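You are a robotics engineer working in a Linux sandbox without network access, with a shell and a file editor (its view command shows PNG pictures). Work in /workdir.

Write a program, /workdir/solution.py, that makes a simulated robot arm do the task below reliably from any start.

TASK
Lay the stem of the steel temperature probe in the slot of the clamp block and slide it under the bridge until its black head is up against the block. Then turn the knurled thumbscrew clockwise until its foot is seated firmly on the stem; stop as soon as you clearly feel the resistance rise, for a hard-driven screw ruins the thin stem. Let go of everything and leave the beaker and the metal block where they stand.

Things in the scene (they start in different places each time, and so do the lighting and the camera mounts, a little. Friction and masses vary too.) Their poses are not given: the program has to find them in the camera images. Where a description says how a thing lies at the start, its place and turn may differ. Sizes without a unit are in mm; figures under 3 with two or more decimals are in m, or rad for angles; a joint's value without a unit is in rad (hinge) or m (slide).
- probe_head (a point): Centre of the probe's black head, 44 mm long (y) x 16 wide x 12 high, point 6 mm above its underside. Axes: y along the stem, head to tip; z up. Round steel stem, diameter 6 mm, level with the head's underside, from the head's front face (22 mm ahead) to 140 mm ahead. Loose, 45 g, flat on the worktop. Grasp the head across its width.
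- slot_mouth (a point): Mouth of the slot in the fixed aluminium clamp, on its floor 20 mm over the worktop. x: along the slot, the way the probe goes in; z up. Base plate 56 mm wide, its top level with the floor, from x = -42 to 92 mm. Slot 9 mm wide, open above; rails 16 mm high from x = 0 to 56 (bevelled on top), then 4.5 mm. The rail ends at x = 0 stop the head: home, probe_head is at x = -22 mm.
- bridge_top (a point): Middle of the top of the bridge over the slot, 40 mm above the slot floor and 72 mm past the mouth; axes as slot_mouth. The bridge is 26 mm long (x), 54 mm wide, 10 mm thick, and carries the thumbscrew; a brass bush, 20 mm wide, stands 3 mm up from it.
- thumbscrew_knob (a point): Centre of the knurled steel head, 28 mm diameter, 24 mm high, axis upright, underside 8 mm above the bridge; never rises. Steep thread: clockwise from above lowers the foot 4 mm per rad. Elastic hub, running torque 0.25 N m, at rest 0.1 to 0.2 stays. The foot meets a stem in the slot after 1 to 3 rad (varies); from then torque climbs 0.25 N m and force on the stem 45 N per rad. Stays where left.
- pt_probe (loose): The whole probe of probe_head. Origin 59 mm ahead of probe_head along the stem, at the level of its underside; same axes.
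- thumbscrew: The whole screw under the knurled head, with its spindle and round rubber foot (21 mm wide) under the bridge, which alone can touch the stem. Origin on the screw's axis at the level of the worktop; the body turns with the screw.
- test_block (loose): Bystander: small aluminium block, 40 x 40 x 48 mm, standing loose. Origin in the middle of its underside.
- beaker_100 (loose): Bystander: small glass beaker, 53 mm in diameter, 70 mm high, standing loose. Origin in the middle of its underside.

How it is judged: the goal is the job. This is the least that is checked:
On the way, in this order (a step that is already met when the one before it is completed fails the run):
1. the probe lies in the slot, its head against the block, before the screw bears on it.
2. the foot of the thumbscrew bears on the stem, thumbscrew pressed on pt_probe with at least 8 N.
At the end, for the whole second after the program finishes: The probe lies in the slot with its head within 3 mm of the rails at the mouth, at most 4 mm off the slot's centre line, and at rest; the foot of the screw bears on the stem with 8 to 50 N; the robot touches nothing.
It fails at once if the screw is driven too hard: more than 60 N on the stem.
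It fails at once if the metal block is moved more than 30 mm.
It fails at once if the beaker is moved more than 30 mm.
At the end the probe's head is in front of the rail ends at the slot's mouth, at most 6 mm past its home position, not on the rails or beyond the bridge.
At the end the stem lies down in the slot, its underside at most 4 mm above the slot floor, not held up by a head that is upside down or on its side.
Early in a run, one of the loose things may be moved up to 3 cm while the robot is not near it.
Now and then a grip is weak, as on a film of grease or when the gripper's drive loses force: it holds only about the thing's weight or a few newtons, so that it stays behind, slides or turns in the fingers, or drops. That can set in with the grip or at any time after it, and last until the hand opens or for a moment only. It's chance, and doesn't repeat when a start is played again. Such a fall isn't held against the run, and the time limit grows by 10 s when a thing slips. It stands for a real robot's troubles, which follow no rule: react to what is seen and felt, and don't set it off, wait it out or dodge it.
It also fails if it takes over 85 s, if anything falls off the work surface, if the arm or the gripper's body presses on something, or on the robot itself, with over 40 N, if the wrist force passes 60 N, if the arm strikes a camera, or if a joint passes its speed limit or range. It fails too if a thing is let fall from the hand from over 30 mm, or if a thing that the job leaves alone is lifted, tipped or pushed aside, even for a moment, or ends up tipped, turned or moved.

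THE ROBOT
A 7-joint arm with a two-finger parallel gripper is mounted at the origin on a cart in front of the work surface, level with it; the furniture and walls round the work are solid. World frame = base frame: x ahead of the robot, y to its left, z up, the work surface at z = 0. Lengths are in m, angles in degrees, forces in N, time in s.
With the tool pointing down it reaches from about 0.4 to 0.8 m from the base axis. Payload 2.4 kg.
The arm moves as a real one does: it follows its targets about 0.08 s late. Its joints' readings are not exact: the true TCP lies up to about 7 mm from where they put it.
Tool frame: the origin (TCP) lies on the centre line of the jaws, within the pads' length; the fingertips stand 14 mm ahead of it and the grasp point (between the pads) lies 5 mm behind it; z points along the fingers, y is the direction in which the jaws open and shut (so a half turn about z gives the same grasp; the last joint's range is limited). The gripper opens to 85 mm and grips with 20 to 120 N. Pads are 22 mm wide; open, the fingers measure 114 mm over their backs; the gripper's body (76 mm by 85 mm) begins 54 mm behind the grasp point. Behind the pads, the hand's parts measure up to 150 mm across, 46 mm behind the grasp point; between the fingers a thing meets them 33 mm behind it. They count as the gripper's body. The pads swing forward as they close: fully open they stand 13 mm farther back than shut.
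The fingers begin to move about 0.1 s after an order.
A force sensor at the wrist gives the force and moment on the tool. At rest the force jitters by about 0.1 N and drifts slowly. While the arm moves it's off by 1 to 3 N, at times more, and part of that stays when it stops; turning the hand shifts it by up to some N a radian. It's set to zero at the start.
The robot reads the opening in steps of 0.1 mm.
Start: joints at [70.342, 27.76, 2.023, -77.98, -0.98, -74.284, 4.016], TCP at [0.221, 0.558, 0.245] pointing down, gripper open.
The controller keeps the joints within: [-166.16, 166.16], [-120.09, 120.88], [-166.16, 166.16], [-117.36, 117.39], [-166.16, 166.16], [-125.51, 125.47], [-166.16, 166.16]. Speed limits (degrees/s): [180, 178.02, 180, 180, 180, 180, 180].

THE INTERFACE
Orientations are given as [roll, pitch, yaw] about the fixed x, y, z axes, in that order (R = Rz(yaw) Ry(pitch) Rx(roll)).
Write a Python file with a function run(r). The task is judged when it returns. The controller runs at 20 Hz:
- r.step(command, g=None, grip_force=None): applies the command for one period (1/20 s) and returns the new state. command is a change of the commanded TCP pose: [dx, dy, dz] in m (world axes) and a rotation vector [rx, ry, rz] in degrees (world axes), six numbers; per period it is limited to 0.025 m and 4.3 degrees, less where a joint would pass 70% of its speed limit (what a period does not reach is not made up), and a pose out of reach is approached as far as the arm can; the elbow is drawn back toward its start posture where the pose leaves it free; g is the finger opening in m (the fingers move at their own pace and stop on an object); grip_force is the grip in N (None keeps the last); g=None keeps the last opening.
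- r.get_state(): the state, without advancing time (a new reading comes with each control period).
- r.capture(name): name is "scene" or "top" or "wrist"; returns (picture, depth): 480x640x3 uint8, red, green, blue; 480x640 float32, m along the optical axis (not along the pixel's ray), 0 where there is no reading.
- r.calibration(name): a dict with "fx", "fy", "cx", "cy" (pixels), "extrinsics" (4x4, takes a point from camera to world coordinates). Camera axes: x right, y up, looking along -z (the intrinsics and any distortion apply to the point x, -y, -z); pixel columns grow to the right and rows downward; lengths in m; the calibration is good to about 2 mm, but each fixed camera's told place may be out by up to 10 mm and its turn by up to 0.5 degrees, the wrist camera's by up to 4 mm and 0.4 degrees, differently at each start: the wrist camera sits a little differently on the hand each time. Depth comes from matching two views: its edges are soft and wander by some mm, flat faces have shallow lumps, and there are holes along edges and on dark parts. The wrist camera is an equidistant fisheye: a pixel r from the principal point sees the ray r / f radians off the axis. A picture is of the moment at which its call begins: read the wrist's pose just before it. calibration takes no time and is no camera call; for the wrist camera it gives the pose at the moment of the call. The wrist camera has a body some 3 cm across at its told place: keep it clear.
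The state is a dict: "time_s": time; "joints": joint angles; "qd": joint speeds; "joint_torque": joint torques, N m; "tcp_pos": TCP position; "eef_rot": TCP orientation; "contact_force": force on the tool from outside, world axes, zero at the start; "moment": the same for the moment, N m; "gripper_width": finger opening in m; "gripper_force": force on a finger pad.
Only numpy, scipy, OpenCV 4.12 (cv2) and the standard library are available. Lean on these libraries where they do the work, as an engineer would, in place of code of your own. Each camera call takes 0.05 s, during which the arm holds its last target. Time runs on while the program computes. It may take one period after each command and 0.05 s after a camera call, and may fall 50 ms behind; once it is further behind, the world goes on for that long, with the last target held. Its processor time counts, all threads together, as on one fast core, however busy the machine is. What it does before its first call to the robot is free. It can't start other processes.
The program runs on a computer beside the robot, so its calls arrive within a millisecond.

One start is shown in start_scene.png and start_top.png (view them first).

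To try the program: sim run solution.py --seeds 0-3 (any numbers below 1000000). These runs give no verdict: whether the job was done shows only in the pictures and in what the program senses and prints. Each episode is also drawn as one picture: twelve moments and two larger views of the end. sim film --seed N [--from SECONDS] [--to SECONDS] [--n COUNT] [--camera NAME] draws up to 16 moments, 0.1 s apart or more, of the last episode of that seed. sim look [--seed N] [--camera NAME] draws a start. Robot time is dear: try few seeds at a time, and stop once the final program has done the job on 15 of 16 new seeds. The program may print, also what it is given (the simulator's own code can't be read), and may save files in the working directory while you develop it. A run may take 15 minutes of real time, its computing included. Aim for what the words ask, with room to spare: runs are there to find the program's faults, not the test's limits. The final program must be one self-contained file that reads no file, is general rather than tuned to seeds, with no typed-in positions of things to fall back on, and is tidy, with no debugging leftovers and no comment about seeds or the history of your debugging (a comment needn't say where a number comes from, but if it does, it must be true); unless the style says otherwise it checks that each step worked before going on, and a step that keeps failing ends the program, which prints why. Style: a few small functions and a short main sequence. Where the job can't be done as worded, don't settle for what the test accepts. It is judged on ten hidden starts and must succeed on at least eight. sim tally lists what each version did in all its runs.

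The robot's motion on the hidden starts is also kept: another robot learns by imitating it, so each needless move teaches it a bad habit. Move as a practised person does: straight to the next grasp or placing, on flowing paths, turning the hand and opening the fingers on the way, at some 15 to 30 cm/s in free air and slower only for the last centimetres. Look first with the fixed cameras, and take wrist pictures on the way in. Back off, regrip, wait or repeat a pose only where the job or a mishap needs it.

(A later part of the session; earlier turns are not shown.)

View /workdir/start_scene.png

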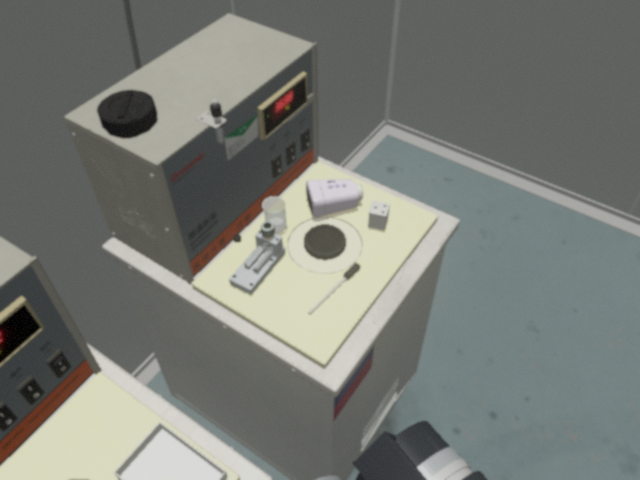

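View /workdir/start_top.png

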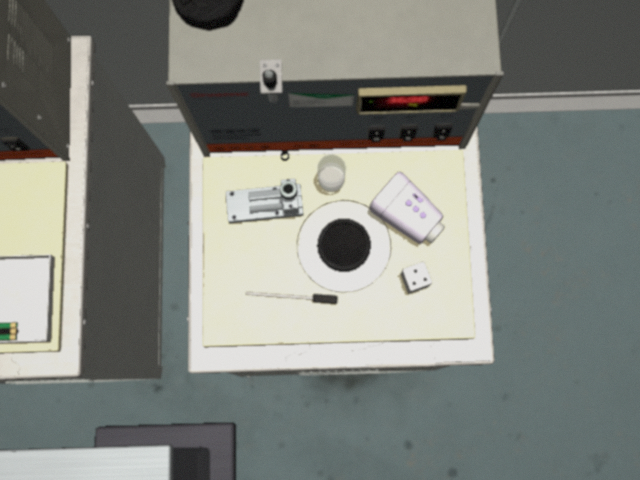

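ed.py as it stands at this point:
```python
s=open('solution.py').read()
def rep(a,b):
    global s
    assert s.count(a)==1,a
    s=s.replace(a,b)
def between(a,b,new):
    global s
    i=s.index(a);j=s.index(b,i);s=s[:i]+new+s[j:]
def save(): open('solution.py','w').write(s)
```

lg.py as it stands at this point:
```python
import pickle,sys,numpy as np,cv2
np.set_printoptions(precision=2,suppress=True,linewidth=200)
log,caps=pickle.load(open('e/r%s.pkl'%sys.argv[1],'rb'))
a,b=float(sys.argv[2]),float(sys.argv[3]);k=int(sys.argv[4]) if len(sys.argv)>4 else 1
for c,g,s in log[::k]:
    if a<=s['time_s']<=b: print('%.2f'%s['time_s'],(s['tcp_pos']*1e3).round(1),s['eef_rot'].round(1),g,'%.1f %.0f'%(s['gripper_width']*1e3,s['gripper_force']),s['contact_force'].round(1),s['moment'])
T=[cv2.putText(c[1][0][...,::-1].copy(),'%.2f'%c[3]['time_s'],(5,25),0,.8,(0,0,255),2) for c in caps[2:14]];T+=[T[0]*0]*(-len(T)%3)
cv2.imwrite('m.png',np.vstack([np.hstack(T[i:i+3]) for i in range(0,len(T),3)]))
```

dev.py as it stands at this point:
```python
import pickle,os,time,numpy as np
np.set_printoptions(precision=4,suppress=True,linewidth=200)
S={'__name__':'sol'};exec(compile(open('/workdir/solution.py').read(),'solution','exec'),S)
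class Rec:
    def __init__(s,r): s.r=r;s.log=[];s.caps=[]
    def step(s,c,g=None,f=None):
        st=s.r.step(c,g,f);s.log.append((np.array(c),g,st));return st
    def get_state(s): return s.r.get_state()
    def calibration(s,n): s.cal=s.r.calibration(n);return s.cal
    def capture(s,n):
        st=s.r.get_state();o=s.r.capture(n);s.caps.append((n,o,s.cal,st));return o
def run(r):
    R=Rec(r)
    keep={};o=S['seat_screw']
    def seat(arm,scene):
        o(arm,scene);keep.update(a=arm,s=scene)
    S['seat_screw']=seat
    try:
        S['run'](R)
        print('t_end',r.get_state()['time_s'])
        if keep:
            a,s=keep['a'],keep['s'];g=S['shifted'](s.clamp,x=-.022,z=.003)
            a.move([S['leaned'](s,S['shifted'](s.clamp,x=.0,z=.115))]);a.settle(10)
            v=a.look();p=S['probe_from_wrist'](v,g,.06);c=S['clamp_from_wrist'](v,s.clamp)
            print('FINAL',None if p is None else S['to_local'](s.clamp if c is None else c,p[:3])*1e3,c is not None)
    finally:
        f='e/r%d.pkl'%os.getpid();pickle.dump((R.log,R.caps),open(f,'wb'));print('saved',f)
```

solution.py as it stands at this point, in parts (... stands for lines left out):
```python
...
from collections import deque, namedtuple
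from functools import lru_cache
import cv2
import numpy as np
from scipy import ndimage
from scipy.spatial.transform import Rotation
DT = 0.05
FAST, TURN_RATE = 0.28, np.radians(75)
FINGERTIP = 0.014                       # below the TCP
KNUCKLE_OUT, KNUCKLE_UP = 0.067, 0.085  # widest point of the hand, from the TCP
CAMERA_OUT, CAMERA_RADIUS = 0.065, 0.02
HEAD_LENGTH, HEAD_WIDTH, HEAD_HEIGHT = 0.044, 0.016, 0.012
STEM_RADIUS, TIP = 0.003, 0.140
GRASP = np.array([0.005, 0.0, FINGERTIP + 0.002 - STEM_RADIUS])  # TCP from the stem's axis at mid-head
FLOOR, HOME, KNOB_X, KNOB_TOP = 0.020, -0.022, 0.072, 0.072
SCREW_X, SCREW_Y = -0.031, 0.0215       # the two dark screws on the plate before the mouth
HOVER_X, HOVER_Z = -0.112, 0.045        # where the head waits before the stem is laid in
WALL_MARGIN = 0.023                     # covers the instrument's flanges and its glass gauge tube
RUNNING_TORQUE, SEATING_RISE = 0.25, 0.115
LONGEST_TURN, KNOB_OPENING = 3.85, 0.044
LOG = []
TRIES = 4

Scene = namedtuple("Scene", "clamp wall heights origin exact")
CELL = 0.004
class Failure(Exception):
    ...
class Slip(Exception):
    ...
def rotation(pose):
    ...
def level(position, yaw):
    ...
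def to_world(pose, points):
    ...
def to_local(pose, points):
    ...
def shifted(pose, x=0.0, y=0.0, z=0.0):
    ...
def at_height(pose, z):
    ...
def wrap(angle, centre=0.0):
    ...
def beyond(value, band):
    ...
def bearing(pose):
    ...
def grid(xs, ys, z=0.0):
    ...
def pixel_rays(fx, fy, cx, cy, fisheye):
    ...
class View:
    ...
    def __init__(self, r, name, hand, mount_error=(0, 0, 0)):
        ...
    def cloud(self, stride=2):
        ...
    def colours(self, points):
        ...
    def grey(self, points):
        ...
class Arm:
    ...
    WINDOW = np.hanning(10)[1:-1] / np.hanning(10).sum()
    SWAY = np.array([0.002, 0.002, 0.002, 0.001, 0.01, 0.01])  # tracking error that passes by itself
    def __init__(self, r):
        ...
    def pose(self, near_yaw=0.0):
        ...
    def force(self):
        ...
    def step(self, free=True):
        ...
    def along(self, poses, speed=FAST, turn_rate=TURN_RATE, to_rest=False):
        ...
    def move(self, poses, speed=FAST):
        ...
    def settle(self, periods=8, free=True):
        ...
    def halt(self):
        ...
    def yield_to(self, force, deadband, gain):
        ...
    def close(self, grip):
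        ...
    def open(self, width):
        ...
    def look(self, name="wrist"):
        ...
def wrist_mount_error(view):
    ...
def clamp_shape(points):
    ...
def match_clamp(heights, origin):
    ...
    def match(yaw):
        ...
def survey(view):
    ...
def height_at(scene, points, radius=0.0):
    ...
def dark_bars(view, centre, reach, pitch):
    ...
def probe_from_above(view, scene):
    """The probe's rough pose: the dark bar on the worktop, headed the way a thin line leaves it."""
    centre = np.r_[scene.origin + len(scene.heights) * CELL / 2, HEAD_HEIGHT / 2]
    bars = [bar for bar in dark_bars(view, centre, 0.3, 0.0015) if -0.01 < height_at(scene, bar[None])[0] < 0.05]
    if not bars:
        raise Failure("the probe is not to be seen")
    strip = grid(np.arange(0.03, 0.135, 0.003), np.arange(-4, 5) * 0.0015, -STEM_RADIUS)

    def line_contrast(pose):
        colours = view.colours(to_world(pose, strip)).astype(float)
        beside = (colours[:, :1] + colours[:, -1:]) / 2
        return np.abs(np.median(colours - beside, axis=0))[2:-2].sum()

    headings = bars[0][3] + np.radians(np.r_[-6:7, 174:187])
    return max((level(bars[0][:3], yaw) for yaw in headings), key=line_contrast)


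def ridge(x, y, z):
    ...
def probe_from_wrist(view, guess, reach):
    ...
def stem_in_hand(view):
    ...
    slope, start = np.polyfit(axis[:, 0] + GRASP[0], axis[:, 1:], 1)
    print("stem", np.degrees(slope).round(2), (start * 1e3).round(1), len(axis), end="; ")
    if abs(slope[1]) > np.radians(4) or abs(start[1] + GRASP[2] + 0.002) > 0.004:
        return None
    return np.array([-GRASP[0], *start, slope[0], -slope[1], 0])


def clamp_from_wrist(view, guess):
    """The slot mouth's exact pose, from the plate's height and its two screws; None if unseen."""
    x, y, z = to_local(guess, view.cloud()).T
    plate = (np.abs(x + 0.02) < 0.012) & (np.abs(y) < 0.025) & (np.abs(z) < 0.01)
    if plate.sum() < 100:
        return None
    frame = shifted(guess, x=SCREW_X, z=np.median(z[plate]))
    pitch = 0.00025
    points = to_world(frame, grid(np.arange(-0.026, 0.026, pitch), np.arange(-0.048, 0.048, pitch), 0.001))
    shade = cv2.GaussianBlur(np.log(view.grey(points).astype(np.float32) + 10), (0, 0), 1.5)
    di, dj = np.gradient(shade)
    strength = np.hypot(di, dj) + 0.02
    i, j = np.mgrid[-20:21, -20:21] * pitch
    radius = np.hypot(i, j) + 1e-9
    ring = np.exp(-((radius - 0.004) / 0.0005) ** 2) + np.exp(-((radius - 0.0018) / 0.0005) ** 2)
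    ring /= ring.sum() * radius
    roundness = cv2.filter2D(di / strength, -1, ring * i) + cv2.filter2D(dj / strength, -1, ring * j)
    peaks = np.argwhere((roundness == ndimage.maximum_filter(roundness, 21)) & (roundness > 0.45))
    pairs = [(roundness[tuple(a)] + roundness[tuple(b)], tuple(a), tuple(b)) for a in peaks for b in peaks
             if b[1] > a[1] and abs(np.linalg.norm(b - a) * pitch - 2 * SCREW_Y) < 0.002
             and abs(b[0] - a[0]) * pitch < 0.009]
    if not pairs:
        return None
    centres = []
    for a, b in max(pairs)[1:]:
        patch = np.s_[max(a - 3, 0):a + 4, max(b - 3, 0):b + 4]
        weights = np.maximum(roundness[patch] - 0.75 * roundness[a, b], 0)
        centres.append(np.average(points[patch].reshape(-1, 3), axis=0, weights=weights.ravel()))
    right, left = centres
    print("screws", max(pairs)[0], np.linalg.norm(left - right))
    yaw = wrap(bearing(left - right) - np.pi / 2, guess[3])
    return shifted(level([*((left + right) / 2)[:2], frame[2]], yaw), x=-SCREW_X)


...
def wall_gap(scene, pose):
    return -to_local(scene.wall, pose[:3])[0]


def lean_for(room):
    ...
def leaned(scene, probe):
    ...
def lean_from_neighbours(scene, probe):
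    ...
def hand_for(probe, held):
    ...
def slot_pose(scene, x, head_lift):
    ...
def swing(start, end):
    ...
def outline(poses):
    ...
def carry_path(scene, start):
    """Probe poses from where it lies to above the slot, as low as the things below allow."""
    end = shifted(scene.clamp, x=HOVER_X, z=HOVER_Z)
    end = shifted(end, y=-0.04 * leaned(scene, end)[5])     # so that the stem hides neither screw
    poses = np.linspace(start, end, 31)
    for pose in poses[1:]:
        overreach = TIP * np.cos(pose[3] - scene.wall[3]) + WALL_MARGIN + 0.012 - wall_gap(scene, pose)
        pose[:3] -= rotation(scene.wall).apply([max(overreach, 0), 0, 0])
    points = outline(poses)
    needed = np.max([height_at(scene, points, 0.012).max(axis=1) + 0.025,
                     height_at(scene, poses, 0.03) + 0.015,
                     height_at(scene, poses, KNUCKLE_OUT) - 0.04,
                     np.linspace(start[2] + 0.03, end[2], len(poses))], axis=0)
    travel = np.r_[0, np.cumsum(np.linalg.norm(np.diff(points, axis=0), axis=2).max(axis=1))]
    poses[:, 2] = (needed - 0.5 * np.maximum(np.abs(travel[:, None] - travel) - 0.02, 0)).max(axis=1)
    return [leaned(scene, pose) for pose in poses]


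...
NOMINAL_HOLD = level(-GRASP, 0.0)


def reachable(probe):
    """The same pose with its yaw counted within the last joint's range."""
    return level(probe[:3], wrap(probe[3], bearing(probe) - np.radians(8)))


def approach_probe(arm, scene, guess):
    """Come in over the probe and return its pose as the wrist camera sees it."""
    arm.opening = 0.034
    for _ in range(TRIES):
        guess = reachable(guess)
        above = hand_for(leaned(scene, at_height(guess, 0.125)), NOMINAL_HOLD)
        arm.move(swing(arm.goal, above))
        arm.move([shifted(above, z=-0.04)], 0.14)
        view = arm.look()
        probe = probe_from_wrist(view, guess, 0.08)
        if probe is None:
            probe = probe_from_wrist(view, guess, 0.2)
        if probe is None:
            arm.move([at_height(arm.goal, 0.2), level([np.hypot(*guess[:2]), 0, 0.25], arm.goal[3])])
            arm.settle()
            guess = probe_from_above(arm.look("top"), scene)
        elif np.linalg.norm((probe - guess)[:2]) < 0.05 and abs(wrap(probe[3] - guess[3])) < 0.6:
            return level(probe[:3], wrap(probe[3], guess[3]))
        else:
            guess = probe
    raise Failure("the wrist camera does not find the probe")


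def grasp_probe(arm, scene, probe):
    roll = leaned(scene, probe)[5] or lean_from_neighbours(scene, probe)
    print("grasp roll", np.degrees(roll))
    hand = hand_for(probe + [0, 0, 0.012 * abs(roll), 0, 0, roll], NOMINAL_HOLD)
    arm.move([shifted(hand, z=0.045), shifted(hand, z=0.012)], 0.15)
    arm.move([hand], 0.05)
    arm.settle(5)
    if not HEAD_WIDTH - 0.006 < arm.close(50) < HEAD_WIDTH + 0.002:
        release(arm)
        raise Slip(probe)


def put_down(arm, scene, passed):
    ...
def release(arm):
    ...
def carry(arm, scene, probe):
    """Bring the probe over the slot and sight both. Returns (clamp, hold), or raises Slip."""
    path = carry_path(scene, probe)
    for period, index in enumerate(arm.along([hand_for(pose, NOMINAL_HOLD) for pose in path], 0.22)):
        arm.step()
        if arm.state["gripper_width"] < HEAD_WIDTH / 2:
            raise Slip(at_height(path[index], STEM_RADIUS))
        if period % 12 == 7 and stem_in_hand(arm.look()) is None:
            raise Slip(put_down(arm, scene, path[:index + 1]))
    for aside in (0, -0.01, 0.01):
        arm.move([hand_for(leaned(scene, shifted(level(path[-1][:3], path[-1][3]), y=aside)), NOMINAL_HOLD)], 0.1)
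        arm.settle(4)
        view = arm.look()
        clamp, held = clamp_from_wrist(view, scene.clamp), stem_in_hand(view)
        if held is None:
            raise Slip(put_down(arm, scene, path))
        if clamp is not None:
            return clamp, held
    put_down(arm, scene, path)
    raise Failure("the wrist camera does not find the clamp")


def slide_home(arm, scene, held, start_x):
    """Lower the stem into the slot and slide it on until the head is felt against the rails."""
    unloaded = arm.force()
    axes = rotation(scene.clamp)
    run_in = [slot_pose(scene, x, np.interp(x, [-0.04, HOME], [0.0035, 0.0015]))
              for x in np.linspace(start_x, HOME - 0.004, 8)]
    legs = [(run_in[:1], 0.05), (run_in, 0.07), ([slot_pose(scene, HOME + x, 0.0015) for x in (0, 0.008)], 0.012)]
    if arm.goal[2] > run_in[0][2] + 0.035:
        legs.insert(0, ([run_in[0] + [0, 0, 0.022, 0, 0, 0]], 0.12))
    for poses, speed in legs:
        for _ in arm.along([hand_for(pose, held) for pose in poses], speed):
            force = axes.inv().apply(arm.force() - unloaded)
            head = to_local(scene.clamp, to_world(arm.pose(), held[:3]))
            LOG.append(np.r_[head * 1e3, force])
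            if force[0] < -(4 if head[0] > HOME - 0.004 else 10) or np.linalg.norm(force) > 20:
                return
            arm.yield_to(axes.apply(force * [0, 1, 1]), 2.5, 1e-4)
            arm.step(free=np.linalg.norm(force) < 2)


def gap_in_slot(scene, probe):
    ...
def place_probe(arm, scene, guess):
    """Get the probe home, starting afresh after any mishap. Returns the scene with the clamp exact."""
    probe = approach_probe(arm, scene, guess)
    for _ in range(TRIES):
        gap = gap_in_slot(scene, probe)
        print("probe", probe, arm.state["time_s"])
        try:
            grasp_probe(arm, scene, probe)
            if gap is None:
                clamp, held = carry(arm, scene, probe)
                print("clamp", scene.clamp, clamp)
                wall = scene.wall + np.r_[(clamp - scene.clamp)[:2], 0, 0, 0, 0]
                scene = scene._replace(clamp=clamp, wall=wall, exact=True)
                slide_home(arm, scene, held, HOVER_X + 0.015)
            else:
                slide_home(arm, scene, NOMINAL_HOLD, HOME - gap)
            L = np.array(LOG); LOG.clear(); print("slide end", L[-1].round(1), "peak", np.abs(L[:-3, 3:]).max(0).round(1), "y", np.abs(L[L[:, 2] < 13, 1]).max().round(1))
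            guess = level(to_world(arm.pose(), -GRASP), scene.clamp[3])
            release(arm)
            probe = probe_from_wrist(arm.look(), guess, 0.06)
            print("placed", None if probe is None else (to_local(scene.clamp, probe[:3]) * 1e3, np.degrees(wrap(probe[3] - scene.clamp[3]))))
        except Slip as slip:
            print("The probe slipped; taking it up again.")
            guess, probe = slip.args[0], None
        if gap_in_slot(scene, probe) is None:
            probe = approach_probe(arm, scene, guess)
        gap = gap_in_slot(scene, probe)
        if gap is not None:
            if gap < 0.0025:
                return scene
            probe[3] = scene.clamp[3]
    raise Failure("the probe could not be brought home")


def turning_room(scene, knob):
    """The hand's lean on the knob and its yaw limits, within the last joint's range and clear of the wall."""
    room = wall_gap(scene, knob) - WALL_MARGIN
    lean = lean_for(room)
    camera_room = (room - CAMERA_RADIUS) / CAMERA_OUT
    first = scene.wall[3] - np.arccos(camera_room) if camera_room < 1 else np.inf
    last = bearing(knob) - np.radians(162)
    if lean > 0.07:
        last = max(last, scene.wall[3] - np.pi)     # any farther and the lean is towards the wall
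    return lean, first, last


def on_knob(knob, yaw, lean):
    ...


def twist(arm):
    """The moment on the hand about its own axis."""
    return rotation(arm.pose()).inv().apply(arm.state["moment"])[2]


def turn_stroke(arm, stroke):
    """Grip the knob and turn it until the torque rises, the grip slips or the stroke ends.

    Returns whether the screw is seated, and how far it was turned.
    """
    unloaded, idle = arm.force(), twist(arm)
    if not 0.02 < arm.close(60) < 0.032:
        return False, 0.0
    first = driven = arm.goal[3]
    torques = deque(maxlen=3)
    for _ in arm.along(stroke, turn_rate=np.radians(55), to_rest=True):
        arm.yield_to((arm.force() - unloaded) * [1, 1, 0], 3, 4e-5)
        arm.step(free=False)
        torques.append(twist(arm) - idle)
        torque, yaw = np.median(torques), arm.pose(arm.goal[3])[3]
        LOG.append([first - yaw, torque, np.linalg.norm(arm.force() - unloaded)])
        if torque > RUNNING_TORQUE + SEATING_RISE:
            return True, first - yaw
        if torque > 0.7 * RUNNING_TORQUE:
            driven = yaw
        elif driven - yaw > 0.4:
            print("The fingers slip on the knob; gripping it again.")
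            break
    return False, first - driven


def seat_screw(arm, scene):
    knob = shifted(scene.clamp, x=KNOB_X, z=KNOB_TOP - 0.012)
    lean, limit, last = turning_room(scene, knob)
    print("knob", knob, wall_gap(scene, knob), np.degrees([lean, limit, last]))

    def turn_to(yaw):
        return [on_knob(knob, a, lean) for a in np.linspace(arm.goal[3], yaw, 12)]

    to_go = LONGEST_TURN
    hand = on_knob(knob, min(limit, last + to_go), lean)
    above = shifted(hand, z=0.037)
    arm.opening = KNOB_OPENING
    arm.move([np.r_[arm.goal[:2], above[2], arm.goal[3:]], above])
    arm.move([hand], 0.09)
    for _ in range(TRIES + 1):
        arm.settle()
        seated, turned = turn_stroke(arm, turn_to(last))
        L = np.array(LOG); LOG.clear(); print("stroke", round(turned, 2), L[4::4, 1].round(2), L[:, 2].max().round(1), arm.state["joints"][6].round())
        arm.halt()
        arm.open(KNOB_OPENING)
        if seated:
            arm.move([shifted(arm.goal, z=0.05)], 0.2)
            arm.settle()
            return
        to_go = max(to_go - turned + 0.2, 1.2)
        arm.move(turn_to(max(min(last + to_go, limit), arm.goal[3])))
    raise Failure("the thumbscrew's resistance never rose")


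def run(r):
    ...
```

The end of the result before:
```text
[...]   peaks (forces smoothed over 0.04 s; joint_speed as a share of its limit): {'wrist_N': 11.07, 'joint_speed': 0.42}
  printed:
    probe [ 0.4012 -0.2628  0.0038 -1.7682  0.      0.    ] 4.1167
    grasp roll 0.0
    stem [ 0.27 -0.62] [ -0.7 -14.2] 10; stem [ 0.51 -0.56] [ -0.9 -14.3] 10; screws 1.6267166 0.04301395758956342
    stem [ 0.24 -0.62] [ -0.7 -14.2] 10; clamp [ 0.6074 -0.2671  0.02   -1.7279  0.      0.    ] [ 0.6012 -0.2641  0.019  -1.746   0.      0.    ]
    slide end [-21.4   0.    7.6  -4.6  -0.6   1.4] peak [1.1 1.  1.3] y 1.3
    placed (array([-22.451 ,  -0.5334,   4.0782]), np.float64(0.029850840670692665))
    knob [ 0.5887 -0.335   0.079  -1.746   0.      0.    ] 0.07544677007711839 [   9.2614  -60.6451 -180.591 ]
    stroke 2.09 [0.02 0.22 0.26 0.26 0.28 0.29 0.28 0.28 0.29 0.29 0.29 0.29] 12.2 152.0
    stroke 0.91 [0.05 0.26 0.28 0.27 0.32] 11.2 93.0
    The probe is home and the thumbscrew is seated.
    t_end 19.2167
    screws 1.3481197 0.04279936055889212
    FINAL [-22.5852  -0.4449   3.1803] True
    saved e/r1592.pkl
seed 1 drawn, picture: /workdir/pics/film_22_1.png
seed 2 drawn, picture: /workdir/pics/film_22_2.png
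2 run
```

```bash
cd /workdir; python3 - <<'E'
from ed import *
rep("def turn_stroke(arm, stroke)","def turn_stroke(arm, stroke, felt)")
rep("""    Returns whether the screw is seated, and how far it was turned.
""","""    Adds the running torques to `felt`. Returns whether the screw is seated, and how far it was turned.
""")
rep("""        if torque > RUNNING_TORQUE + SEATING_RISE:
            return True, first - yaw
        if torque > 0.7 * RUNNING_TORQUE:
            driven = yaw
""","""        running = np.clip(np.median(felt), RUNNING_TORQUE - 0.03, RUNNING_TORQUE + 0.05)
        if torque > running + SEATING_RISE:
            return True, first - yaw
        if torque > 0.7 * RUNNING_TORQUE:
            driven = yaw
            felt.append(torque)
""")
rep("0.25, 0.115","0.25, 0.12")
rep("    to_go = LONGEST_TURN\n","    to_go, felt = LONGEST_TURN, [RUNNING_TORQUE] * 5\n")
rep("turn_stroke(arm, turn_to(last))","turn_stroke(arm, turn_to(last), felt)")
save()
E
sim run dev.py --seeds 5-12 | grep -v drawn
```

```text
seed 5: ran (7.25 s, 0.12 s of it while the program computed)
  peaks (forces smoothed over 0.04 s; joint_speed as a share of its limit): {'wrist_N': 39.32, 'joint_speed': 0.45}
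  printed:
    Stopped: the hand has run into something.
    t_end 7.225
    saved e/r1644.pkl
seed 6: ran (21.22 s, 0.12 s of it while the program computed)
  peaks (forces smoothed over 0.04 s; joint_speed as a share of its limit): {'wrist_N': 8.47, 'joint_speed': 0.46}
  printed:
    probe [ 0.3913 -0.389   0.0039  1.3258  0.      0.    ] 4.675
    grasp roll 0.0
    stem [-0.16  0.07] [  0.1 -14.6] 10; stem [-0.29  0.32] [  0.2 -14.9] 10; stem [-0.36  0.04] [  0.3 -14.7] 10; stem [-0.44  0.1 ] [  0.3 -14.7] 10; screws 1.615076 0.04275666209078542
    stem [-0.33  0.18] [  0.1 -14.8] 10; clamp [ 0.5629 -0.2747  0.02   -1.5359  0.      0.    ] [ 0.5674 -0.2661  0.0191 -1.617   0.      0.    ]
    slide end [-20.9   0.4   4.5  -4.7  -0.4   0.7] peak [1.  0.8 0.7] y 1.6
    placed (array([-21.6706,   0.4257,   4.5276]), np.float64(0.4464812154300383))
    knob [ 0.5641 -0.338   0.0791 -1.617   0.      0.    ] 0.103952584184663 [   0.      -20.495  -192.9312]
    stroke 2.54 [0.02 0.22 0.25 0.25 0.25 0.25 0.26 0.27 0.26 0.25 0.26 0.28 0.33 0.37] 7.3 130.0
    The probe is home and the thumbscrew is seated.
    t_end 18.325
    screws 1.6244075 0.042868237106304545
    FINAL [-22.363    0.6396   3.5716] True
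    saved e/r1645.pkl
seed 7: ran (23.72 s, 0.12 s of it while the program computed)
  peaks (forces smoothed over 0.04 s; joint_speed as a share of its limit): {'wrist_N': 7.37, 'joint_speed': 0.46}
  printed:
    probe [ 0.4015 -0.3646  0.0034  0.8761  0.      0.    ] 4.475
    grasp roll 0.0
    stem [ 0.1  -0.18] [ -0.1 -14.3] 10; stem [ 0.13 -0.27] [ -0.1 -14.2] 10; stem [ 0.02 -0.24] [ -0.1 -14.3] 10; stem [ 0.1  -0.08] [ -0.2 -14.5] 10; screws 1.5735582 0.04296921166114765
    stem [0.19 0.02] [ -0.3 -14.5] 10; clamp [ 0.5772 -0.277   0.02   -1.7279  0.      0.    ] [ 0.5751 -0.2721  0.0186 -1.6811  0.      0.    ]
    slide end [-20.5  -0.2   4.4  -4.7  -0.5   1.4] peak [1.5 0.7 4.1] y 1.1
    placed (array([-21.6359,   0.1766,   4.8519]), np.float64(0.390826286726735))
    knob [ 0.5672 -0.3437  0.0786 -1.6811  0.      0.    ] 0.09768356536603602 [   0.      -31.6188 -193.2139]
    stroke 2.81 [0.03 0.23 0.24 0.24 0.25 0.23 0.24 0.25 0.26 0.25 0.27 0.24 0.26 0.26 0.26 0.25] 7.6 156.0
    stroke 0.57 [0.03 0.22 0.31 0.38] 6.5 125.0
    The probe is home and the thumbscrew is seated.
    t_end 21.025
    screws 1.5983871 0.04298252660920446
    FINAL [-22.2428   0.2792   3.417 ] True
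    saved e/r1647.pkl
seed 8: ran (18.93 s, 0.13 s of it while the program computed)
  peaks (forces smoothed over 0.04 s; joint_speed as a share of its limit): {'wrist_N': 7.25, 'joint_speed': 0.39}
  printed:
    probe [ 0.452  -0.36    0.0036 -1.9832  0.      0.    ] 4.5833
    grasp roll 0.0
    stem [ 0.22 -0.58] [ -0.6 -14. ] 10; stem [ 0.4  -0.52] [ -0.6 -14.1] 10; screws 1.5620985 0.042841040774135496
    stem [ 0.19 -0.56] [ -0.4 -14.1] 10; clamp [ 0.5105 -0.2588  0.02   -1.4137  0.      0.    ] [ 0.5124 -0.25    0.0198 -1.4349  0.      0.    ]
    slide end [-22.    0.1   4.8  -4.7   0.6   0.8] peak [1.3 1.1 1.2] y 1.4
    placed (array([-21.9009,   0.1202,   3.9257]), np.float64(-0.3541409728231181))
    knob [ 0.5221 -0.3213  0.0798 -1.4349  0.      0.    ] 0.14291054531462338 [   0.           inf -193.6079]
    stroke 1.81 [0.02 0.21 0.24 0.25 0.25 0.26 0.25 0.26 0.29 0.35] 5.7 43.0
    The probe is home and the thumbscrew is seated.
    t_end 16.7833
    screws 1.6378866 0.04293281262572628
    FINAL [-22.4788  -0.6574   3.3832] True
    saved e/r1646.pkl
seed 9: ran (23.47 s, 0.12 s of it while the program computed)
  peaks (forces smoothed over 0.04 s; joint_speed as a share of its limit): {'wrist_N': 10.42, 'joint_speed': 0.44}
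  printed:
    probe [ 0.4316 -0.3473  0.0034  1.3623  0.      0.    ] 4.4667
    grasp roll 0.0
    stem [-0.2   0.56] [  0.2 -14.7] 10; stem [-0.15  0.41] [  0.2 -14.4] 10; stem [-0.29  0.53] [  0.4 -14.7] 10; stem [-0.12  0.59] [  0.1 -14.7] 10; screws 1.429802 0.042990238208860124
    stem [-0.24  0.67] [  0.2 -14.8] 10; clamp [ 0.5822 -0.3343  0.02   -1.4661  0.      0.    ] [ 0.5738 -0.3303  0.0191 -1.4435  0.      0.    ]
    slide end [-21.    0.2   4.1  -5.7  -1.9   1.1] peak [0.9 1.2 1. ] y 1.0
    placed (array([-22.3371,   0.7555,   4.2586]), np.float64(0.4013711716104937))
    knob [ 0.5829 -0.4018  0.0791 -1.4435  0.      0.    ] 0.081100318364491 [   5.7792  -54.0382 -179.923 ]
    stroke 2.19 [0.03 0.22 0.25 0.26 0.25 0.26 0.25 0.25 0.25 0.24 0.25 0.25 0.23] 9.4 145.0
    stroke 1.1 [0.04 0.22 0.25 0.26 0.27 0.34] 10.9 104.0
    The probe is home and the thumbscrew is seated.
    t_end 20.8167
    screws 1.4759657 0.04292033870744739
    FINAL [-22.3034   0.6888   3.5126] True
    saved e/r1676.pkl
seed 10: ran (21.42 s, 0.12 s of it while the program computed)
  peaks (forces smoothed over 0.04 s; joint_speed as a share of its limit): {'wrist_N': 6.54, 'joint_speed': 0.4}
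  printed:
    probe [ 0.4961 -0.2906  0.0041 -2.2318  0.      0.    ] 4.1167
    grasp roll 0.0
    stem [ 0.33 -0.29] [ -0.2 -14.5] 10; screws 1.6363845 0.0427604255187879
    stem [ 0.4  -0.44] [ -0.3 -14.4] 10; clamp [ 0.5781 -0.3123  0.02   -1.693   0.      0.    ] [ 0.5827 -0.3087  0.0198 -1.7138  0.      0.    ]
    slide end [-23.    0.1   4.6  -4.5  -0.6   1. ] peak [1.7 1.  0.6] y 1.4
    placed (array([-22.0364,   0.2941,   4.0144]), np.float64(0.06103757200367615))
    knob [ 0.5725 -0.38    0.0798 -1.7138  0.      0.    ] 0.09602591860856997 [   0.      -35.0855 -195.5758]
    stroke 2.79 [0.   0.21 0.24 0.23 0.23 0.24 0.23 0.23 0.23 0.22 0.22 0.22 0.22 0.22 0.22 0.22] 6.7 158.0
    stroke 0.56 [0.03 0.22 0.3  0.38] 4.7 124.0
    The probe is home and the thumbscrew is seated.
    t_end 18.7167
    screws 1.614469 0.04274219186858659
    FINAL [-22.1655   0.3845   3.3925] True
    saved e/r1684.pkl
seed 11: ran (18.21 s, 0.11 s of it while the program computed)
  peaks (forces smoothed over 0.04 s; joint_speed as a share of its limit): {'wrist_N': 8.11, 'joint_speed': 0.39}
  printed:
    probe [ 0.4175 -0.2759  0.0034 -0.4067  0.      0.    ] 4.2583
    grasp roll 0.0
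    stem [ 0.43 -0.49] [ -0.4 -14.2] 10; stem [ 0.36 -0.46] [ -0.4 -14.2] 10; screws 1.6254635 0.042859065224556535
    stem [ 0.47 -0.35] [ -0.5 -14.3] 10; clamp [ 0.3758 -0.3979  0.02   -1.7279  0.      0.    ] [ 0.3908 -0.3927  0.0191 -1.7794  0.      0.    ]
    slide end [-22.4   0.2   4.1  -5.5  -1.4   0. ] peak [0.9 1.1 0.5] y 1.1
    placed (array([-22.8704,   1.0877,   4.3017]), np.float64(-0.1420509327740502))
    knob [ 0.3759 -0.4632  0.0791 -1.7794  0.      0.    ] 0.2888735253876903 [   0.           inf -212.9368]
    stroke 1.71 [0.01 0.21 0.23 0.24 0.24 0.24 0.24 0.25 0.29 0.37] 6.2 37.0
    The probe is home and the thumbscrew is seated.
    t_end 16.0583
    screws 1.6310538 0.042890854878746935
    FINAL [-22.138    0.1214   3.2866] True
    saved e/r1692.pkl
seed 12: ran (20.97 s, 0.12 s of it while the program computed)
  peaks (forces smoothed over 0.04 s; joint_speed as a share of its limit): {'wrist_N': 7.2, 'joint_speed': 0.46}
  printed:
    probe [ 0.3825 -0.4186  0.0044  1.0041  0.      0.    ] 4.825
    grasp roll 0.0
    stem [0.02 0.28] [ -0.1 -15.3] 10; stem [0.03 0.15] [ -0.1 -15.2] 10; stem [0.07 0.18] [ -0.3 -15.2] 10; stem [-0.04 -0.05] [ -0.1 -14.9] 10; screws 1.578546 0.042670296010995847
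    stem [0.03 0.18] [ -0.3 -15.1] 10; clamp [ 0.5365 -0.2916  0.02   -1.693   0.      0.    ] [ 0.5403 -0.2916  0.0197 -1.7081  0.      0.    ]
    slide end [-20.2   0.4   4.5  -5.1  -1.3   1.5] peak [1.  0.9 0.9] y 1.4
    placed (array([-21.5312,   0.8552,   4.1622]), np.float64(0.10422683987412525))
    knob [ 0.5305 -0.363   0.0797 -1.7081  0.      0.    ] 0.1346258332290606 [   0.           inf -196.3802]
    stroke 2.33 [0.03 0.23 0.27 0.27 0.25 0.26 0.26 0.26 0.27 0.26 0.25 0.3  0.37] 5.7 71.0
    The probe is home and the thumbscrew is seated.
    t_end 18.825
    screws 1.6449159 0.04262890363286246
    FINAL [-22.5129   0.6914   3.3458] True
    saved e/r1695.pkl
8 run
```

```bash
cd /workdir; python3 lg.py 1644 3.5 8 3; ls -t pics | head -9
```

View /workdir/m.png

```text
3.58 [ 475.2 -174.1  176.9] [-179.9   -0.1  -85.4] 0.034 34.0 0 [ 1.3 -1.4 -0.3] [-0.07 -0.04 -0.04]
3.73 [ 455.7 -209.1  165.6] [-179.9   -0.1  -93.2] 0.034 34.0 0 [ 1.6 -0.4 -0.2] [-0.06 -0.04 -0.06]
3.88 [ 433.7 -242.   153.1] [-179.8   -0.1 -101. ] 0.034 34.0 0 [ 0.9 -1.  -1.2] [-0.08 -0.02 -0.05]
4.03 [ 414.5 -267.7  138.7] [-179.8   -0.2 -107.1] 0.034 34.0 0 [ 0.7 -2.3  0.5] [-0.13  0.03 -0.05]
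4.22 [ 410.4 -272.4  118.8] [-179.9   -0.2 -108.7] 0.034 34.0 0 [ 0.8 -1.4  0.4] [-0.09 -0.04 -0.04]
4.38 [ 411.  -269.6  112. ] [ 179.8   -0.  -108.5] 0.034 34.0 0 [ 1.8 -1.9 -1.4] [-0.09 -0.11 -0.06]
4.53 [ 409.5 -269.4  139.2] [ 179.6   -0.  -108.5] 0.034 34.0 0 [-0.4 -1.2 -0.5] [-0.08 -0.04 -0.05]
4.67 [ 411.9 -268.1  180.5] [-180.    -0.1 -108.6] 0.034 34.0 0 [ 0.7 -2.   0.1] [-0.15 -0.   -0.05]
4.83 [ 418.5 -248.3  204.6] [-179.8   -0.2 -108.9] 0.034 34.0 0 [-0.6 -1.7 -0.5] [-0.15  0.01 -0.04]
4.97 [ 430.2 -209.8  213.3] [-179.8   -0.1 -108.7] 0.034 34.0 0 [-0.5 -0.7 -0.9] [-0.07 -0.02 -0.05]
5.12 [ 441.9 -169.7  220.2] [-179.9   -0.1 -108.6] 0.034 34.0 0 [ 1.3 -0.7  0.4] [-0.08 -0.02 -0.04]
5.28 [ 453.  -130.1  227. ] [-179.9   -0.1 -108.6] 0.034 34.0 0 [ 0.6 -1.2 -0.2] [-0.08 -0.03 -0.06]
5.42 [463.9 -90.7 233.6] [ 180.    -0.1 -108.6] 0.034 34.0 0 [ 0.2 -1.2 -0.6] [-0.07 -0.02 -0.06]
5.58 [475.6 -51.4 241. ] [ 180.    -0.1 -108.6] 0.034 34.0 0 [ 1.5 -1.2 -0.5] [-0.07 -0.03 -0.06]
5.72 [486.4 -15.7 248.4] [-179.9    0.  -108.4] 0.034 34.0 0 [1.2 0.8 0.5] [ 0.   -0.03 -0.07]
5.88 [491.1  -0.  251.2] [-179.9    0.  -108.3] 0.034 34.0 0 [ 0.5 -0.7  0.3] [-0.02 -0.04 -0.05]
6.08 [491.4  -0.2 250.9] [ 180.    -0.1 -108.4] 0.034 34.0 0 [ 0.5 -1.3  0.2] [-0.04 -0.01 -0.05]
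6.22 [497.1  -5.1 251.1] [ 179.6   -0.1 -105.4] 0.034 34.0 0 [-0.8 -0.3 -0.1] [-0.03  0.04 -0.05]
6.38 [519.4 -22.8 251.5] [178.6  -0.1 -96.8] 0.034 34.0 0 [ 0.4 -0.4 -0.1] [-0.06 -0.05 -0.04]
6.53 [547.  -47.9 250.5] [177.2  -0.1 -86. ] 0.034 34.0 0 [ 1.6 -1.8 -1.2] [-0.06 -0.1  -0.05]
6.67 [572.8 -75.2 249.8] [175.8  -0.1 -75.1] 0.034 34.0 0 [ 1.5 -0.7  0.4] [-0.04 -0.1  -0.06]
6.83 [ 597.3 -104.3  249. ] [174.4  -0.1 -64. ] 0.034 34.0 0 [ 0.6 -1.1 -0.8] [ 0.   -0.12 -0.05]
6.97 [ 620.3 -135.5  247.8] [173.   -0.1 -53. ] 0.034 34.0 0 [ 1.2 -0.4 -0.8] [ 0.01 -0.12 -0.04]
7.12 [ 641.8 -168.8  245.9] [171.7  -0.1 -42. ] 0.034 34.0 0 [ 0.2 -1.   0.4] [ 0.03 -0.15 -0.05]
film_30_12.png
film_30_11.png
film_30_10.png
film_30_9.png
film_30_8.png
film_30_7.png
film_30_6.png
film_30_5.png
film_22_2.png
```

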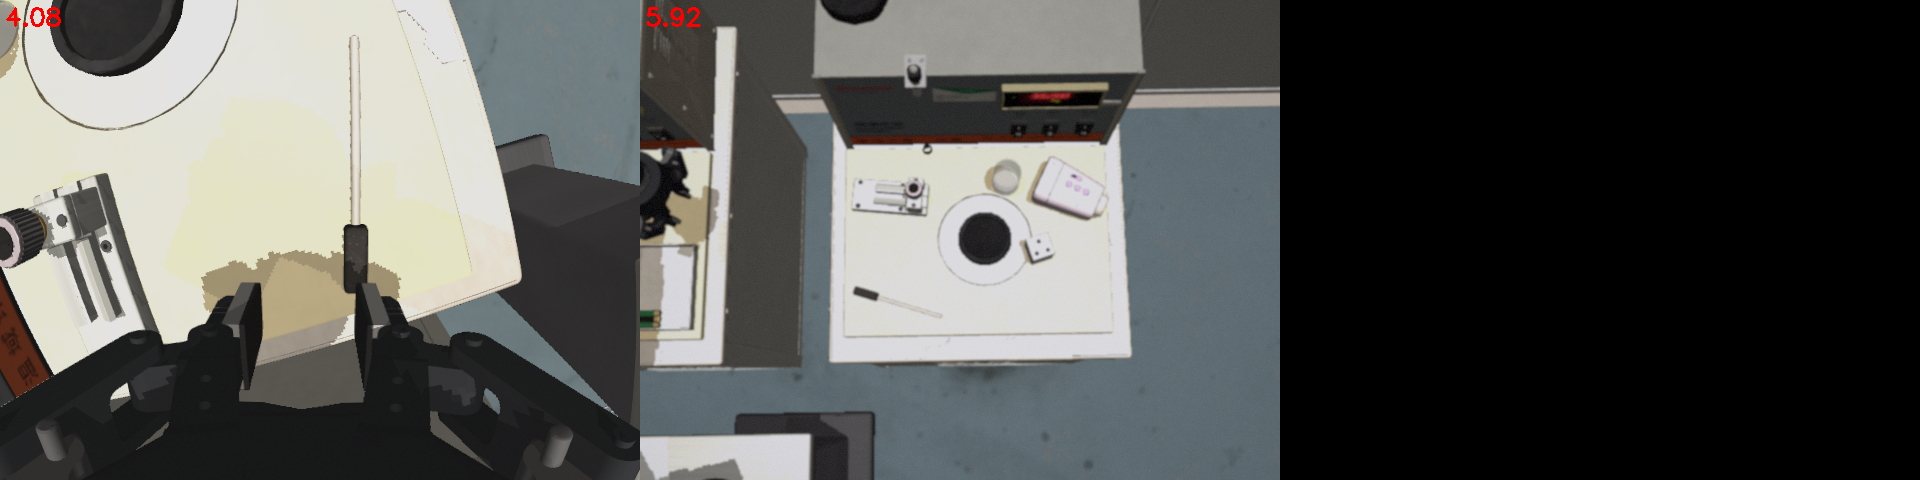

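```bash
cd /workdir; cat > tq.py <<'E'
import pickle,sys,numpy as np,cv2
from scipy.spatial.transform import Rotation as R
img=np.full((1200,1500,3),255,'u1')
for n,f in enumerate(sys.argv[1:]):
    log,_=pickle.load(open('e/r%s.pkl'%f,'rb'))
    y=np.unwrap(np.radians([s['eef_rot'][2] for c,g,s in log]));a=0;oy=(n//2)*240+220;ox=(n%2)*750+10
    for t in (0,.25,.35,.45): cv2.line(img,(ox,int(oy-t*450)),(ox+730,int(oy-t*450)),(200,200,200))
    for k in range(8): cv2.line(img,(ox+k*85,oy),(ox+k*85,oy-200),(200,200,200))
    cv2.putText(img,f,(ox,oy-190),0,.6,(0,0,0))
    idle=0;k=0;prev=False
    for i,(c,g,s) in enumerate(log):
        m=-(R.from_euler('xyz',s['eef_rot'],degrees=True).inv().apply(s['moment']))[2]
        on=s['gripper_force']>10 and s['gripper_width']>.02
        if s['gripper_force']==0: idle=m
        if on:
            k+=not prev
            a+=y[i-1]-y[i];cv2.circle(img,(int(ox+a*170),int(oy-(m-idle)*450)),2,(255,0,0) if k==1 else (0,0,255),-1)
        prev=on
cv2.imwrite('m.png',img)
E
python3 tq.py 1645 1647 1646 1676 1684 1692 1695 1591 1592 1460
```

View /workdir/m.png

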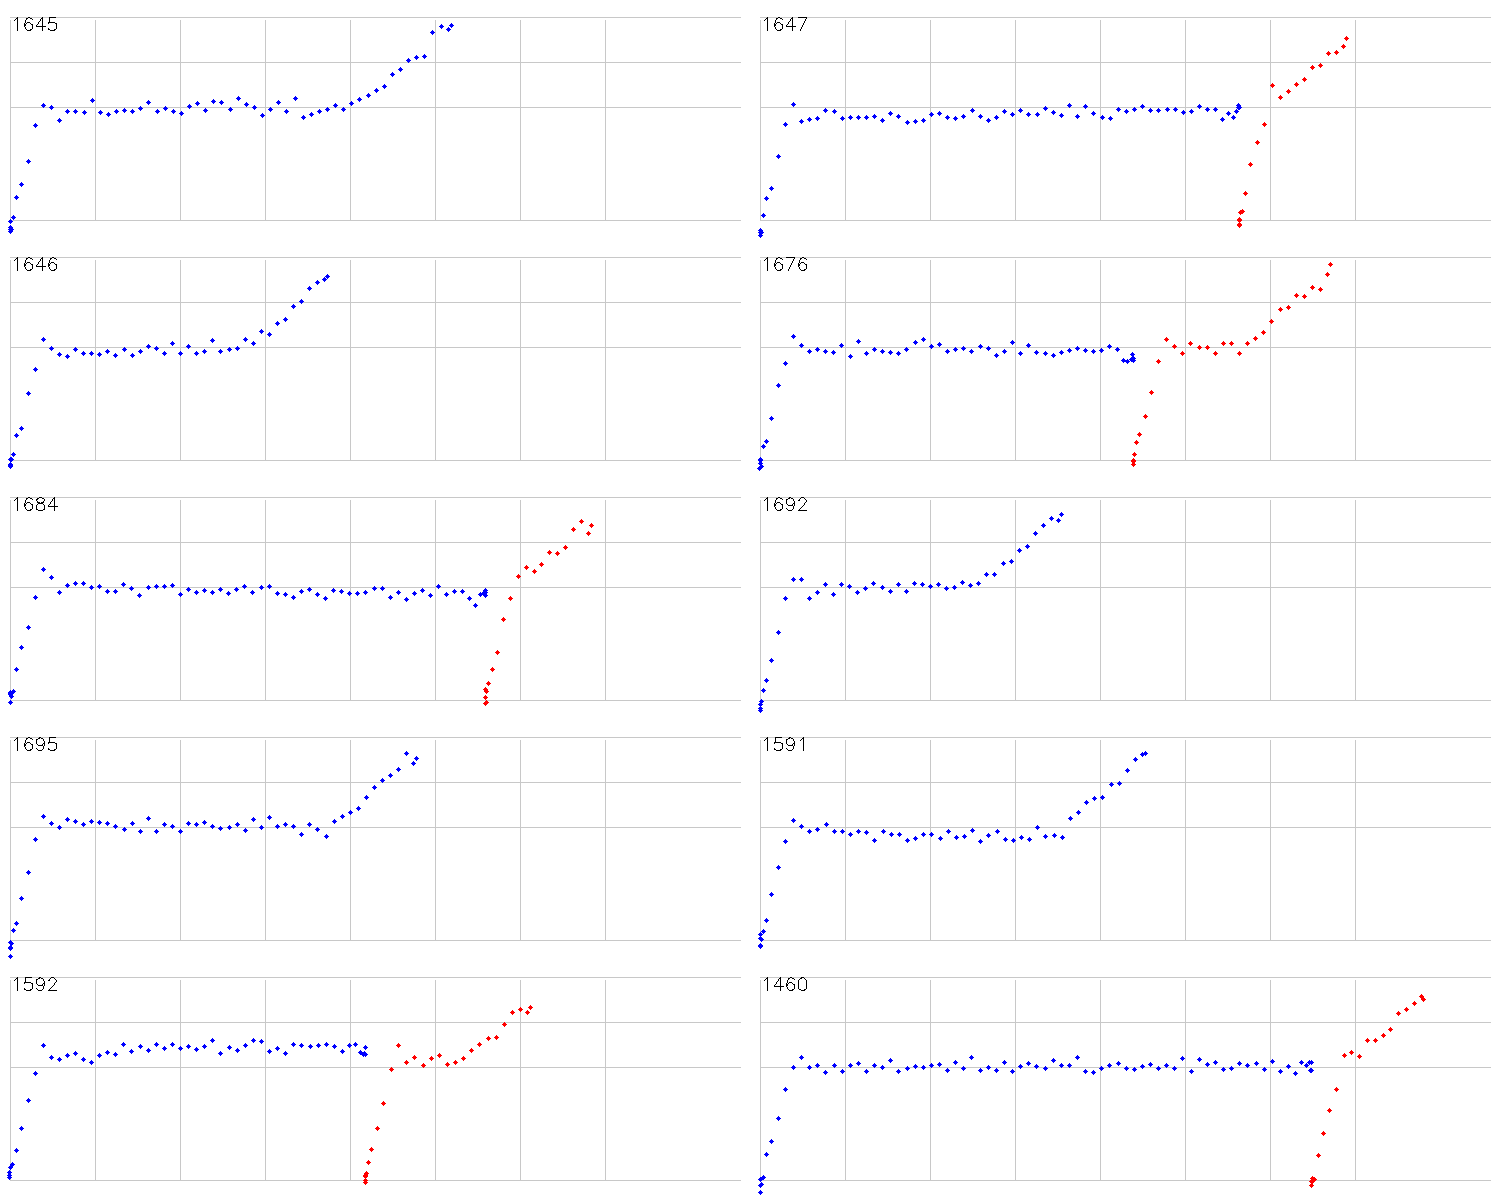

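```bash
cd /workdir; python3 - <<'E'
from ed import *
rep("""    bars = [bar for bar in dark_bars(view, centre, 0.3, 0.0015) if -0.01 < height_at(scene, bar[None])[0] < 0.05]
    if not bars:
        raise Failure("the probe is not to be seen")
""","""    bars = [(height_at(scene, bar[None])[0], bar) for bar in dark_bars(view, centre, 0.3, 0.0015)
            if wall_gap(scene, bar) > WALL_MARGIN]
    bars = [bar for top in (0.022, 0.045) for ground, bar in bars if -0.01 < ground < top]
    if not bars:
        raise Failure("the probe is not to be seen")
""")
rep("""    return -to_local(scene.wall, pose[:3])[0]
""","""    \"\"\"Distance from the instrument's face, less a reserve while only the top camera has placed it.\"\"\"
    return -to_local(scene.wall, pose[:3])[0] - (0 if scene.exact else 0.008)
""")
rep("-0.112, 0.045 ","-0.118, 0.045 ")
rep("height_at(scene, points, 0.012).max","height_at(scene, points, 0.02).max")
rep("HOVER_X + 0.015","HOVER_X + 0.021")
rep("np.radians(162)","np.radians(166)")
rep("0.25, 0.12\n","0.25, 0.125\n")
between("def clamp_from_wrist","    pitch = 0.00025",'''def centred_on_plate(view, guess):
    """The guessed slot mouth, moved sideways and up or down onto the plate as the depth shows it."""
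    x, y, z = to_local(guess, view.cloud()).T
    plate = (np.abs(x + 0.01) < 0.025) & (np.abs(y) < 0.06) & (np.abs(z) < 0.007)
    if plate.sum() < 300:
        raise Failure("the wrist camera does not see the clamp")
    return shifted(guess, y=np.percentile(y[plate], [3, 97]).mean(), z=np.median(z[plate]))


def clamp_from_screws(view, guess):
    """The slot mouth's exact pose from the two round screws on the plate, or None if one is hidden."""
    frame = shifted(guess, x=SCREW_X)
''')
rep("np.arange(-0.026, 0.026, pitch), np.arange(-0.048, 0.048, pitch)","np.arange(-0.03, 0.03, pitch), np.arange(-0.038, 0.038, pitch)")
between("    for aside in (0,","def slide_home",'''    hover = path[-1]
    for _ in range(TRIES):
        arm.settle(5)
        view = arm.look()
        held = stem_in_hand(view)
        if held is None:
            raise Slip(put_down(arm, scene, path))
        plate = centred_on_plate(view, scene.clamp)
        clamp = clamp_from_screws(view, plate)
        print("plate", to_local(scene.clamp, plate[:3]), None if clamp is None else to_local(plate, clamp[:3]))
        if clamp is not None:
            return clamp, held
        eye, stem = to_local(plate, [view.eye, hover[:3]])
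        hidden = stem[1] + (stem[1] - eye[1]) * stem[2] / (eye[2] - stem[2])
        hover = hover + np.r_[rotation(plate).apply([0.004, -hidden, 0]), 0, 0, 0]
        arm.move([hand_for(hover, NOMINAL_HOLD)], 0.1)
    put_down(arm, scene, path)
    raise Failure("the wrist camera does not find the clamp's screws")


''')
between("def approach_probe","def grasp_probe",'''def approach_probe(arm, scene, guess):
    """Come in over the probe from behind and return its pose as the wrist camera sees it."""
    arm.opening = 0.034
    for _ in range(TRIES):
        guess = reachable(guess)
        above = hand_for(leaned(scene, shifted(at_height(guess, 0.135), x=-0.03)), NOMINAL_HOLD)
        arm.move(swing(arm.goal, above))
        arm.move([shifted(above, x=0.01, z=-0.035)], 0.14)
        probe = probe_from_wrist(arm.look(), guess, 0.08)
        if probe is None:
            arm.move([shifted(above, x=-0.02, z=0.07)])
            arm.settle(6)
            probe = probe_from_wrist(arm.look(), guess, 0.2)
        elif np.linalg.norm((probe - guess)[:2]) < 0.06 and abs(wrap(probe[3] - guess[3])) < 0.6:
            return level(probe[:3], wrap(probe[3], guess[3]))
        if probe is None:
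            arm.move(swing(arm.goal, reachable(level([0.48, 0, 0.25], arm.goal[3]))))   # out of the top view
            arm.settle()
            probe = probe_from_above(arm.look("top"), scene)
        guess = probe
    raise Failure("the wrist camera does not find the probe")


''')
rep("shifted(hand, z=0.045), shifted","shifted(hand, z=0.055), shifted")
rep("""    unloaded, idle = arm.force(), twist(arm)
""","""    idle = []
    for _ in range(8):
        arm.step()
        idle.append(twist(arm))
    unloaded, idle = arm.force(), np.median(idle[3:])
""")
rep("        arm.settle()\n        seated,","        seated,")
save()
d=open('dev.py').read()
d=d.replace("c=S['clamp_from_wrist'](v,s.clamp)","c=S['clamp_from_screws'](v,S['centred_on_plate'](v,s.clamp))")
d=d.replace("        st=s.r.step(c,g,f);","""        now=s.r.get_state()
        if FAULT and not s.done:
            kind,delay,dur,width=FAULT
            if s.t0 is None and now['gripper_force']>10 and (now['gripper_width']>.02)==(kind=='knob'): s.t0=now['time_s']
            if s.t0 is not None and now['time_s']>=s.t0+delay:
                if g or now['time_s']>s.t0+delay+dur: s.done=True;print('fault over',now['time_s'])
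                else: g=width
        st=s.r.step(c,g,f);""").replace("s.caps=[]","s.caps=[];s.done=False;s.t0=None").replace("class Rec","FAULT=None\nclass Rec")
open('dev.py','w').write(d)
E
mk(){ sed "s/^FAULT=None/FAULT=$2/" dev.py > f$1.py; }
mk a "('probe',0.1,99,.01595)"; mk b "('probe',1.3,99,.01595)"; mk c "('probe',1.5,.4,.022)"; mk d "('knob',1.,99,.029)"
sim run dev.py --seeds 5 | grep -v drawn; for k in a b c d; do sim run f$k.py --seeds 7 ; done
```

```text
seed 5: ran (19.0 s, 0.1 s of it while the program computed)
  peaks (forces smoothed over 0.04 s; joint_speed as a share of its limit): {'wrist_N': 12.47, 'joint_speed': 0.4}
  printed:
    probe [ 0.3903 -0.2479  0.0038 -1.8737  0.      0.    ] 3.9
    grasp roll 0.0
    stem [ 0.06 -0.32] [ -0.5 -15.1] 10; stem [-0.14 -0.5 ] [ -0.2 -14.9] 10; stem [-0.12 -0.5 ] [ -0.3 -14.9] 10; screws 1.5574186 0.042899783954345974
    plate [-0.      0.0016 -0.0007] [-0.0065 -0.0001  0.    ]
    clamp [ 0.5613 -0.2723  0.02   -1.6755  0.      0.    ] [ 0.5635 -0.266   0.0193 -1.6617  0.      0.    ]
    slide end [-23.4   0.1   4.3  -4.1  -1.5   2.1] peak [2.  1.5 1.9] y 1.1
    placed (array([-22.2637,   0.5003,   4.2385]), np.float64(0.012787639729137042))
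    knob [ 0.5569 -0.3377  0.0793 -1.6617  0.      0.    ] 0.10774109104913672 [   0.       -6.2934 -197.233 ]
    stroke 2.57 [0.01 0.21 0.23 0.22 0.22 0.21 0.2  0.23 0.21 0.21 0.21 0.22 0.26 0.32] 5.9 118.0
    The probe is home and the thumbscrew is seated.
    t_end 16.3
    screws 1.6088628 0.04279127848716668
    FINAL [-22.544    0.0554   3.4574] True
    saved e/r1833.pkl
1 run
seed 7: ran (8.95 s, 0.1 s of it while the program computed)
  peaks (forces smoothed over 0.04 s; joint_speed as a share of its limit): {'wrist_N': 59.1, 'joint_speed': 0.27}
  printed:
    probe [ 0.4012 -0.3648  0.0036  0.8761  0.      0.    ] 4.55
    grasp roll 0.0
    Stopped: the hand has run into something.
    t_end 7.65
    saved e/r1852.pkl
seed 7 drawn, picture: /workdir/pics/film_32_7.png
1 run
seed 7: ran (23.09 s, 0.09 s of it while the program computed)
  peaks (forces smoothed over 0.04 s; joint_speed as a share of its limit): {'wrist_N': 52.67, 'joint_speed': 0.45}
  printed:
    probe [ 0.4012 -0.3648  0.0035  0.8761  0.      0.    ] 4.5417
    grasp roll 0.0
    stem [ 0.07 -0.03] [ -0.  -14.6] 10; stem [-0.01 -0.22] [  0.  -14.4] 10; fault over 10.2917
    The probe slipped; taking it up again.
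    probe [ 0.4739 -0.2799  0.0118 -0.2281  0.      0.    ] 18.0917
    grasp roll 0.0
    stem [ -3.9  -13.85] [5.6 4.9] 7; Stopped: the hand has run into something.
    t_end 21.7917
    saved e/r1871.pkl
seed 7 drawn, picture: /workdir/pics/film_33_7.png
1 run
seed 7: ran (23.05 s, 0.1 s of it while the program computed)
  peaks (forces smoothed over 0.04 s; joint_speed as a share of its limit): {'wrist_N': 43.33, 'joint_speed': 0.45}
  printed:
    probe [ 0.4012 -0.3648  0.0036  0.8761  0.      0.    ] 4.55
    grasp roll 0.0
    stem [ 0.05 -0.09] [  0.  -14.6] 10; stem [-0.09 -0.23] [  0.1 -14.5] 10; fault over 7.9
    The probe slipped; taking it up again.
    probe [ 0.4812 -0.2598  0.0095 -0.3588  0.      0.    ] 18.1
    grasp roll 0.0
    Stopped: the hand has run into something.
    t_end 21.75
    saved e/r1893.pkl
seed 7 drawn, picture: /workdir/pics/film_34_7.png
1 run
seed 7: ran (24.8 s, 0.1 s of it while the program computed)
  peaks (forces smoothed over 0.04 s; joint_speed as a share of its limit): {'wrist_N': 7.28, 'joint_speed': 0.45}
  printed:
    probe [ 0.4012 -0.3648  0.0036  0.8761  0.      0.    ] 4.55
    grasp roll 0.0
    stem [ 0.05 -0.09] [  0.  -14.6] 10; stem [-0.09 -0.23] [  0.1 -14.5] 10; stem [ 0.29 -0.12] [ -0.4 -14.6] 10; stem [ 0.22 -0.09] [ -0.4 -14.6] 10; stem [ 0.13 -0.06] [ -0.3 -14.7] 10; screws 1.578143 0.042946437236598994
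    plate [ 0.     -0.0034 -0.0014] [-0.0046  0.0005  0.    ]
    clamp [ 0.5772 -0.277   0.02   -1.7279  0.      0.    ] [ 0.5751 -0.2721  0.0186 -1.6814  0.      0.    ]
    slide end [-20.8  -0.    4.5  -4.5   0.5   2.1] peak [0.8 1.1 4.2] y 1.2
    placed (array([-21.7002,   0.1598,   4.7819]), np.float64(0.24844668952979998))
    knob [ 0.5671 -0.3436  0.0786 -1.6814  0.      0.    ] 0.09770178471464365 [   0.      -31.5891 -197.2121]
    The fingers slip on the knob; gripping it again.
    stroke 0.81 [ 0.02  0.2   0.23  0.23  0.23  0.   -0.01] 7.4 71.0
    fault over 15.95
    stroke 2.61 [0.02 0.21 0.23 0.24 0.24 0.23 0.24 0.23 0.24 0.24 0.25 0.25 0.25 0.32] 6.6 146.0
    The probe is home and the thumbscrew is seated.
    t_end 21.75
    screws 1.6036085 0.042980121479931736
    FINAL [-22.2935   0.2986   3.6048] True
    saved e/r1912.pkl
seed 7 drawn, picture: /workdir/pics/film_35_7.png
1 run
```

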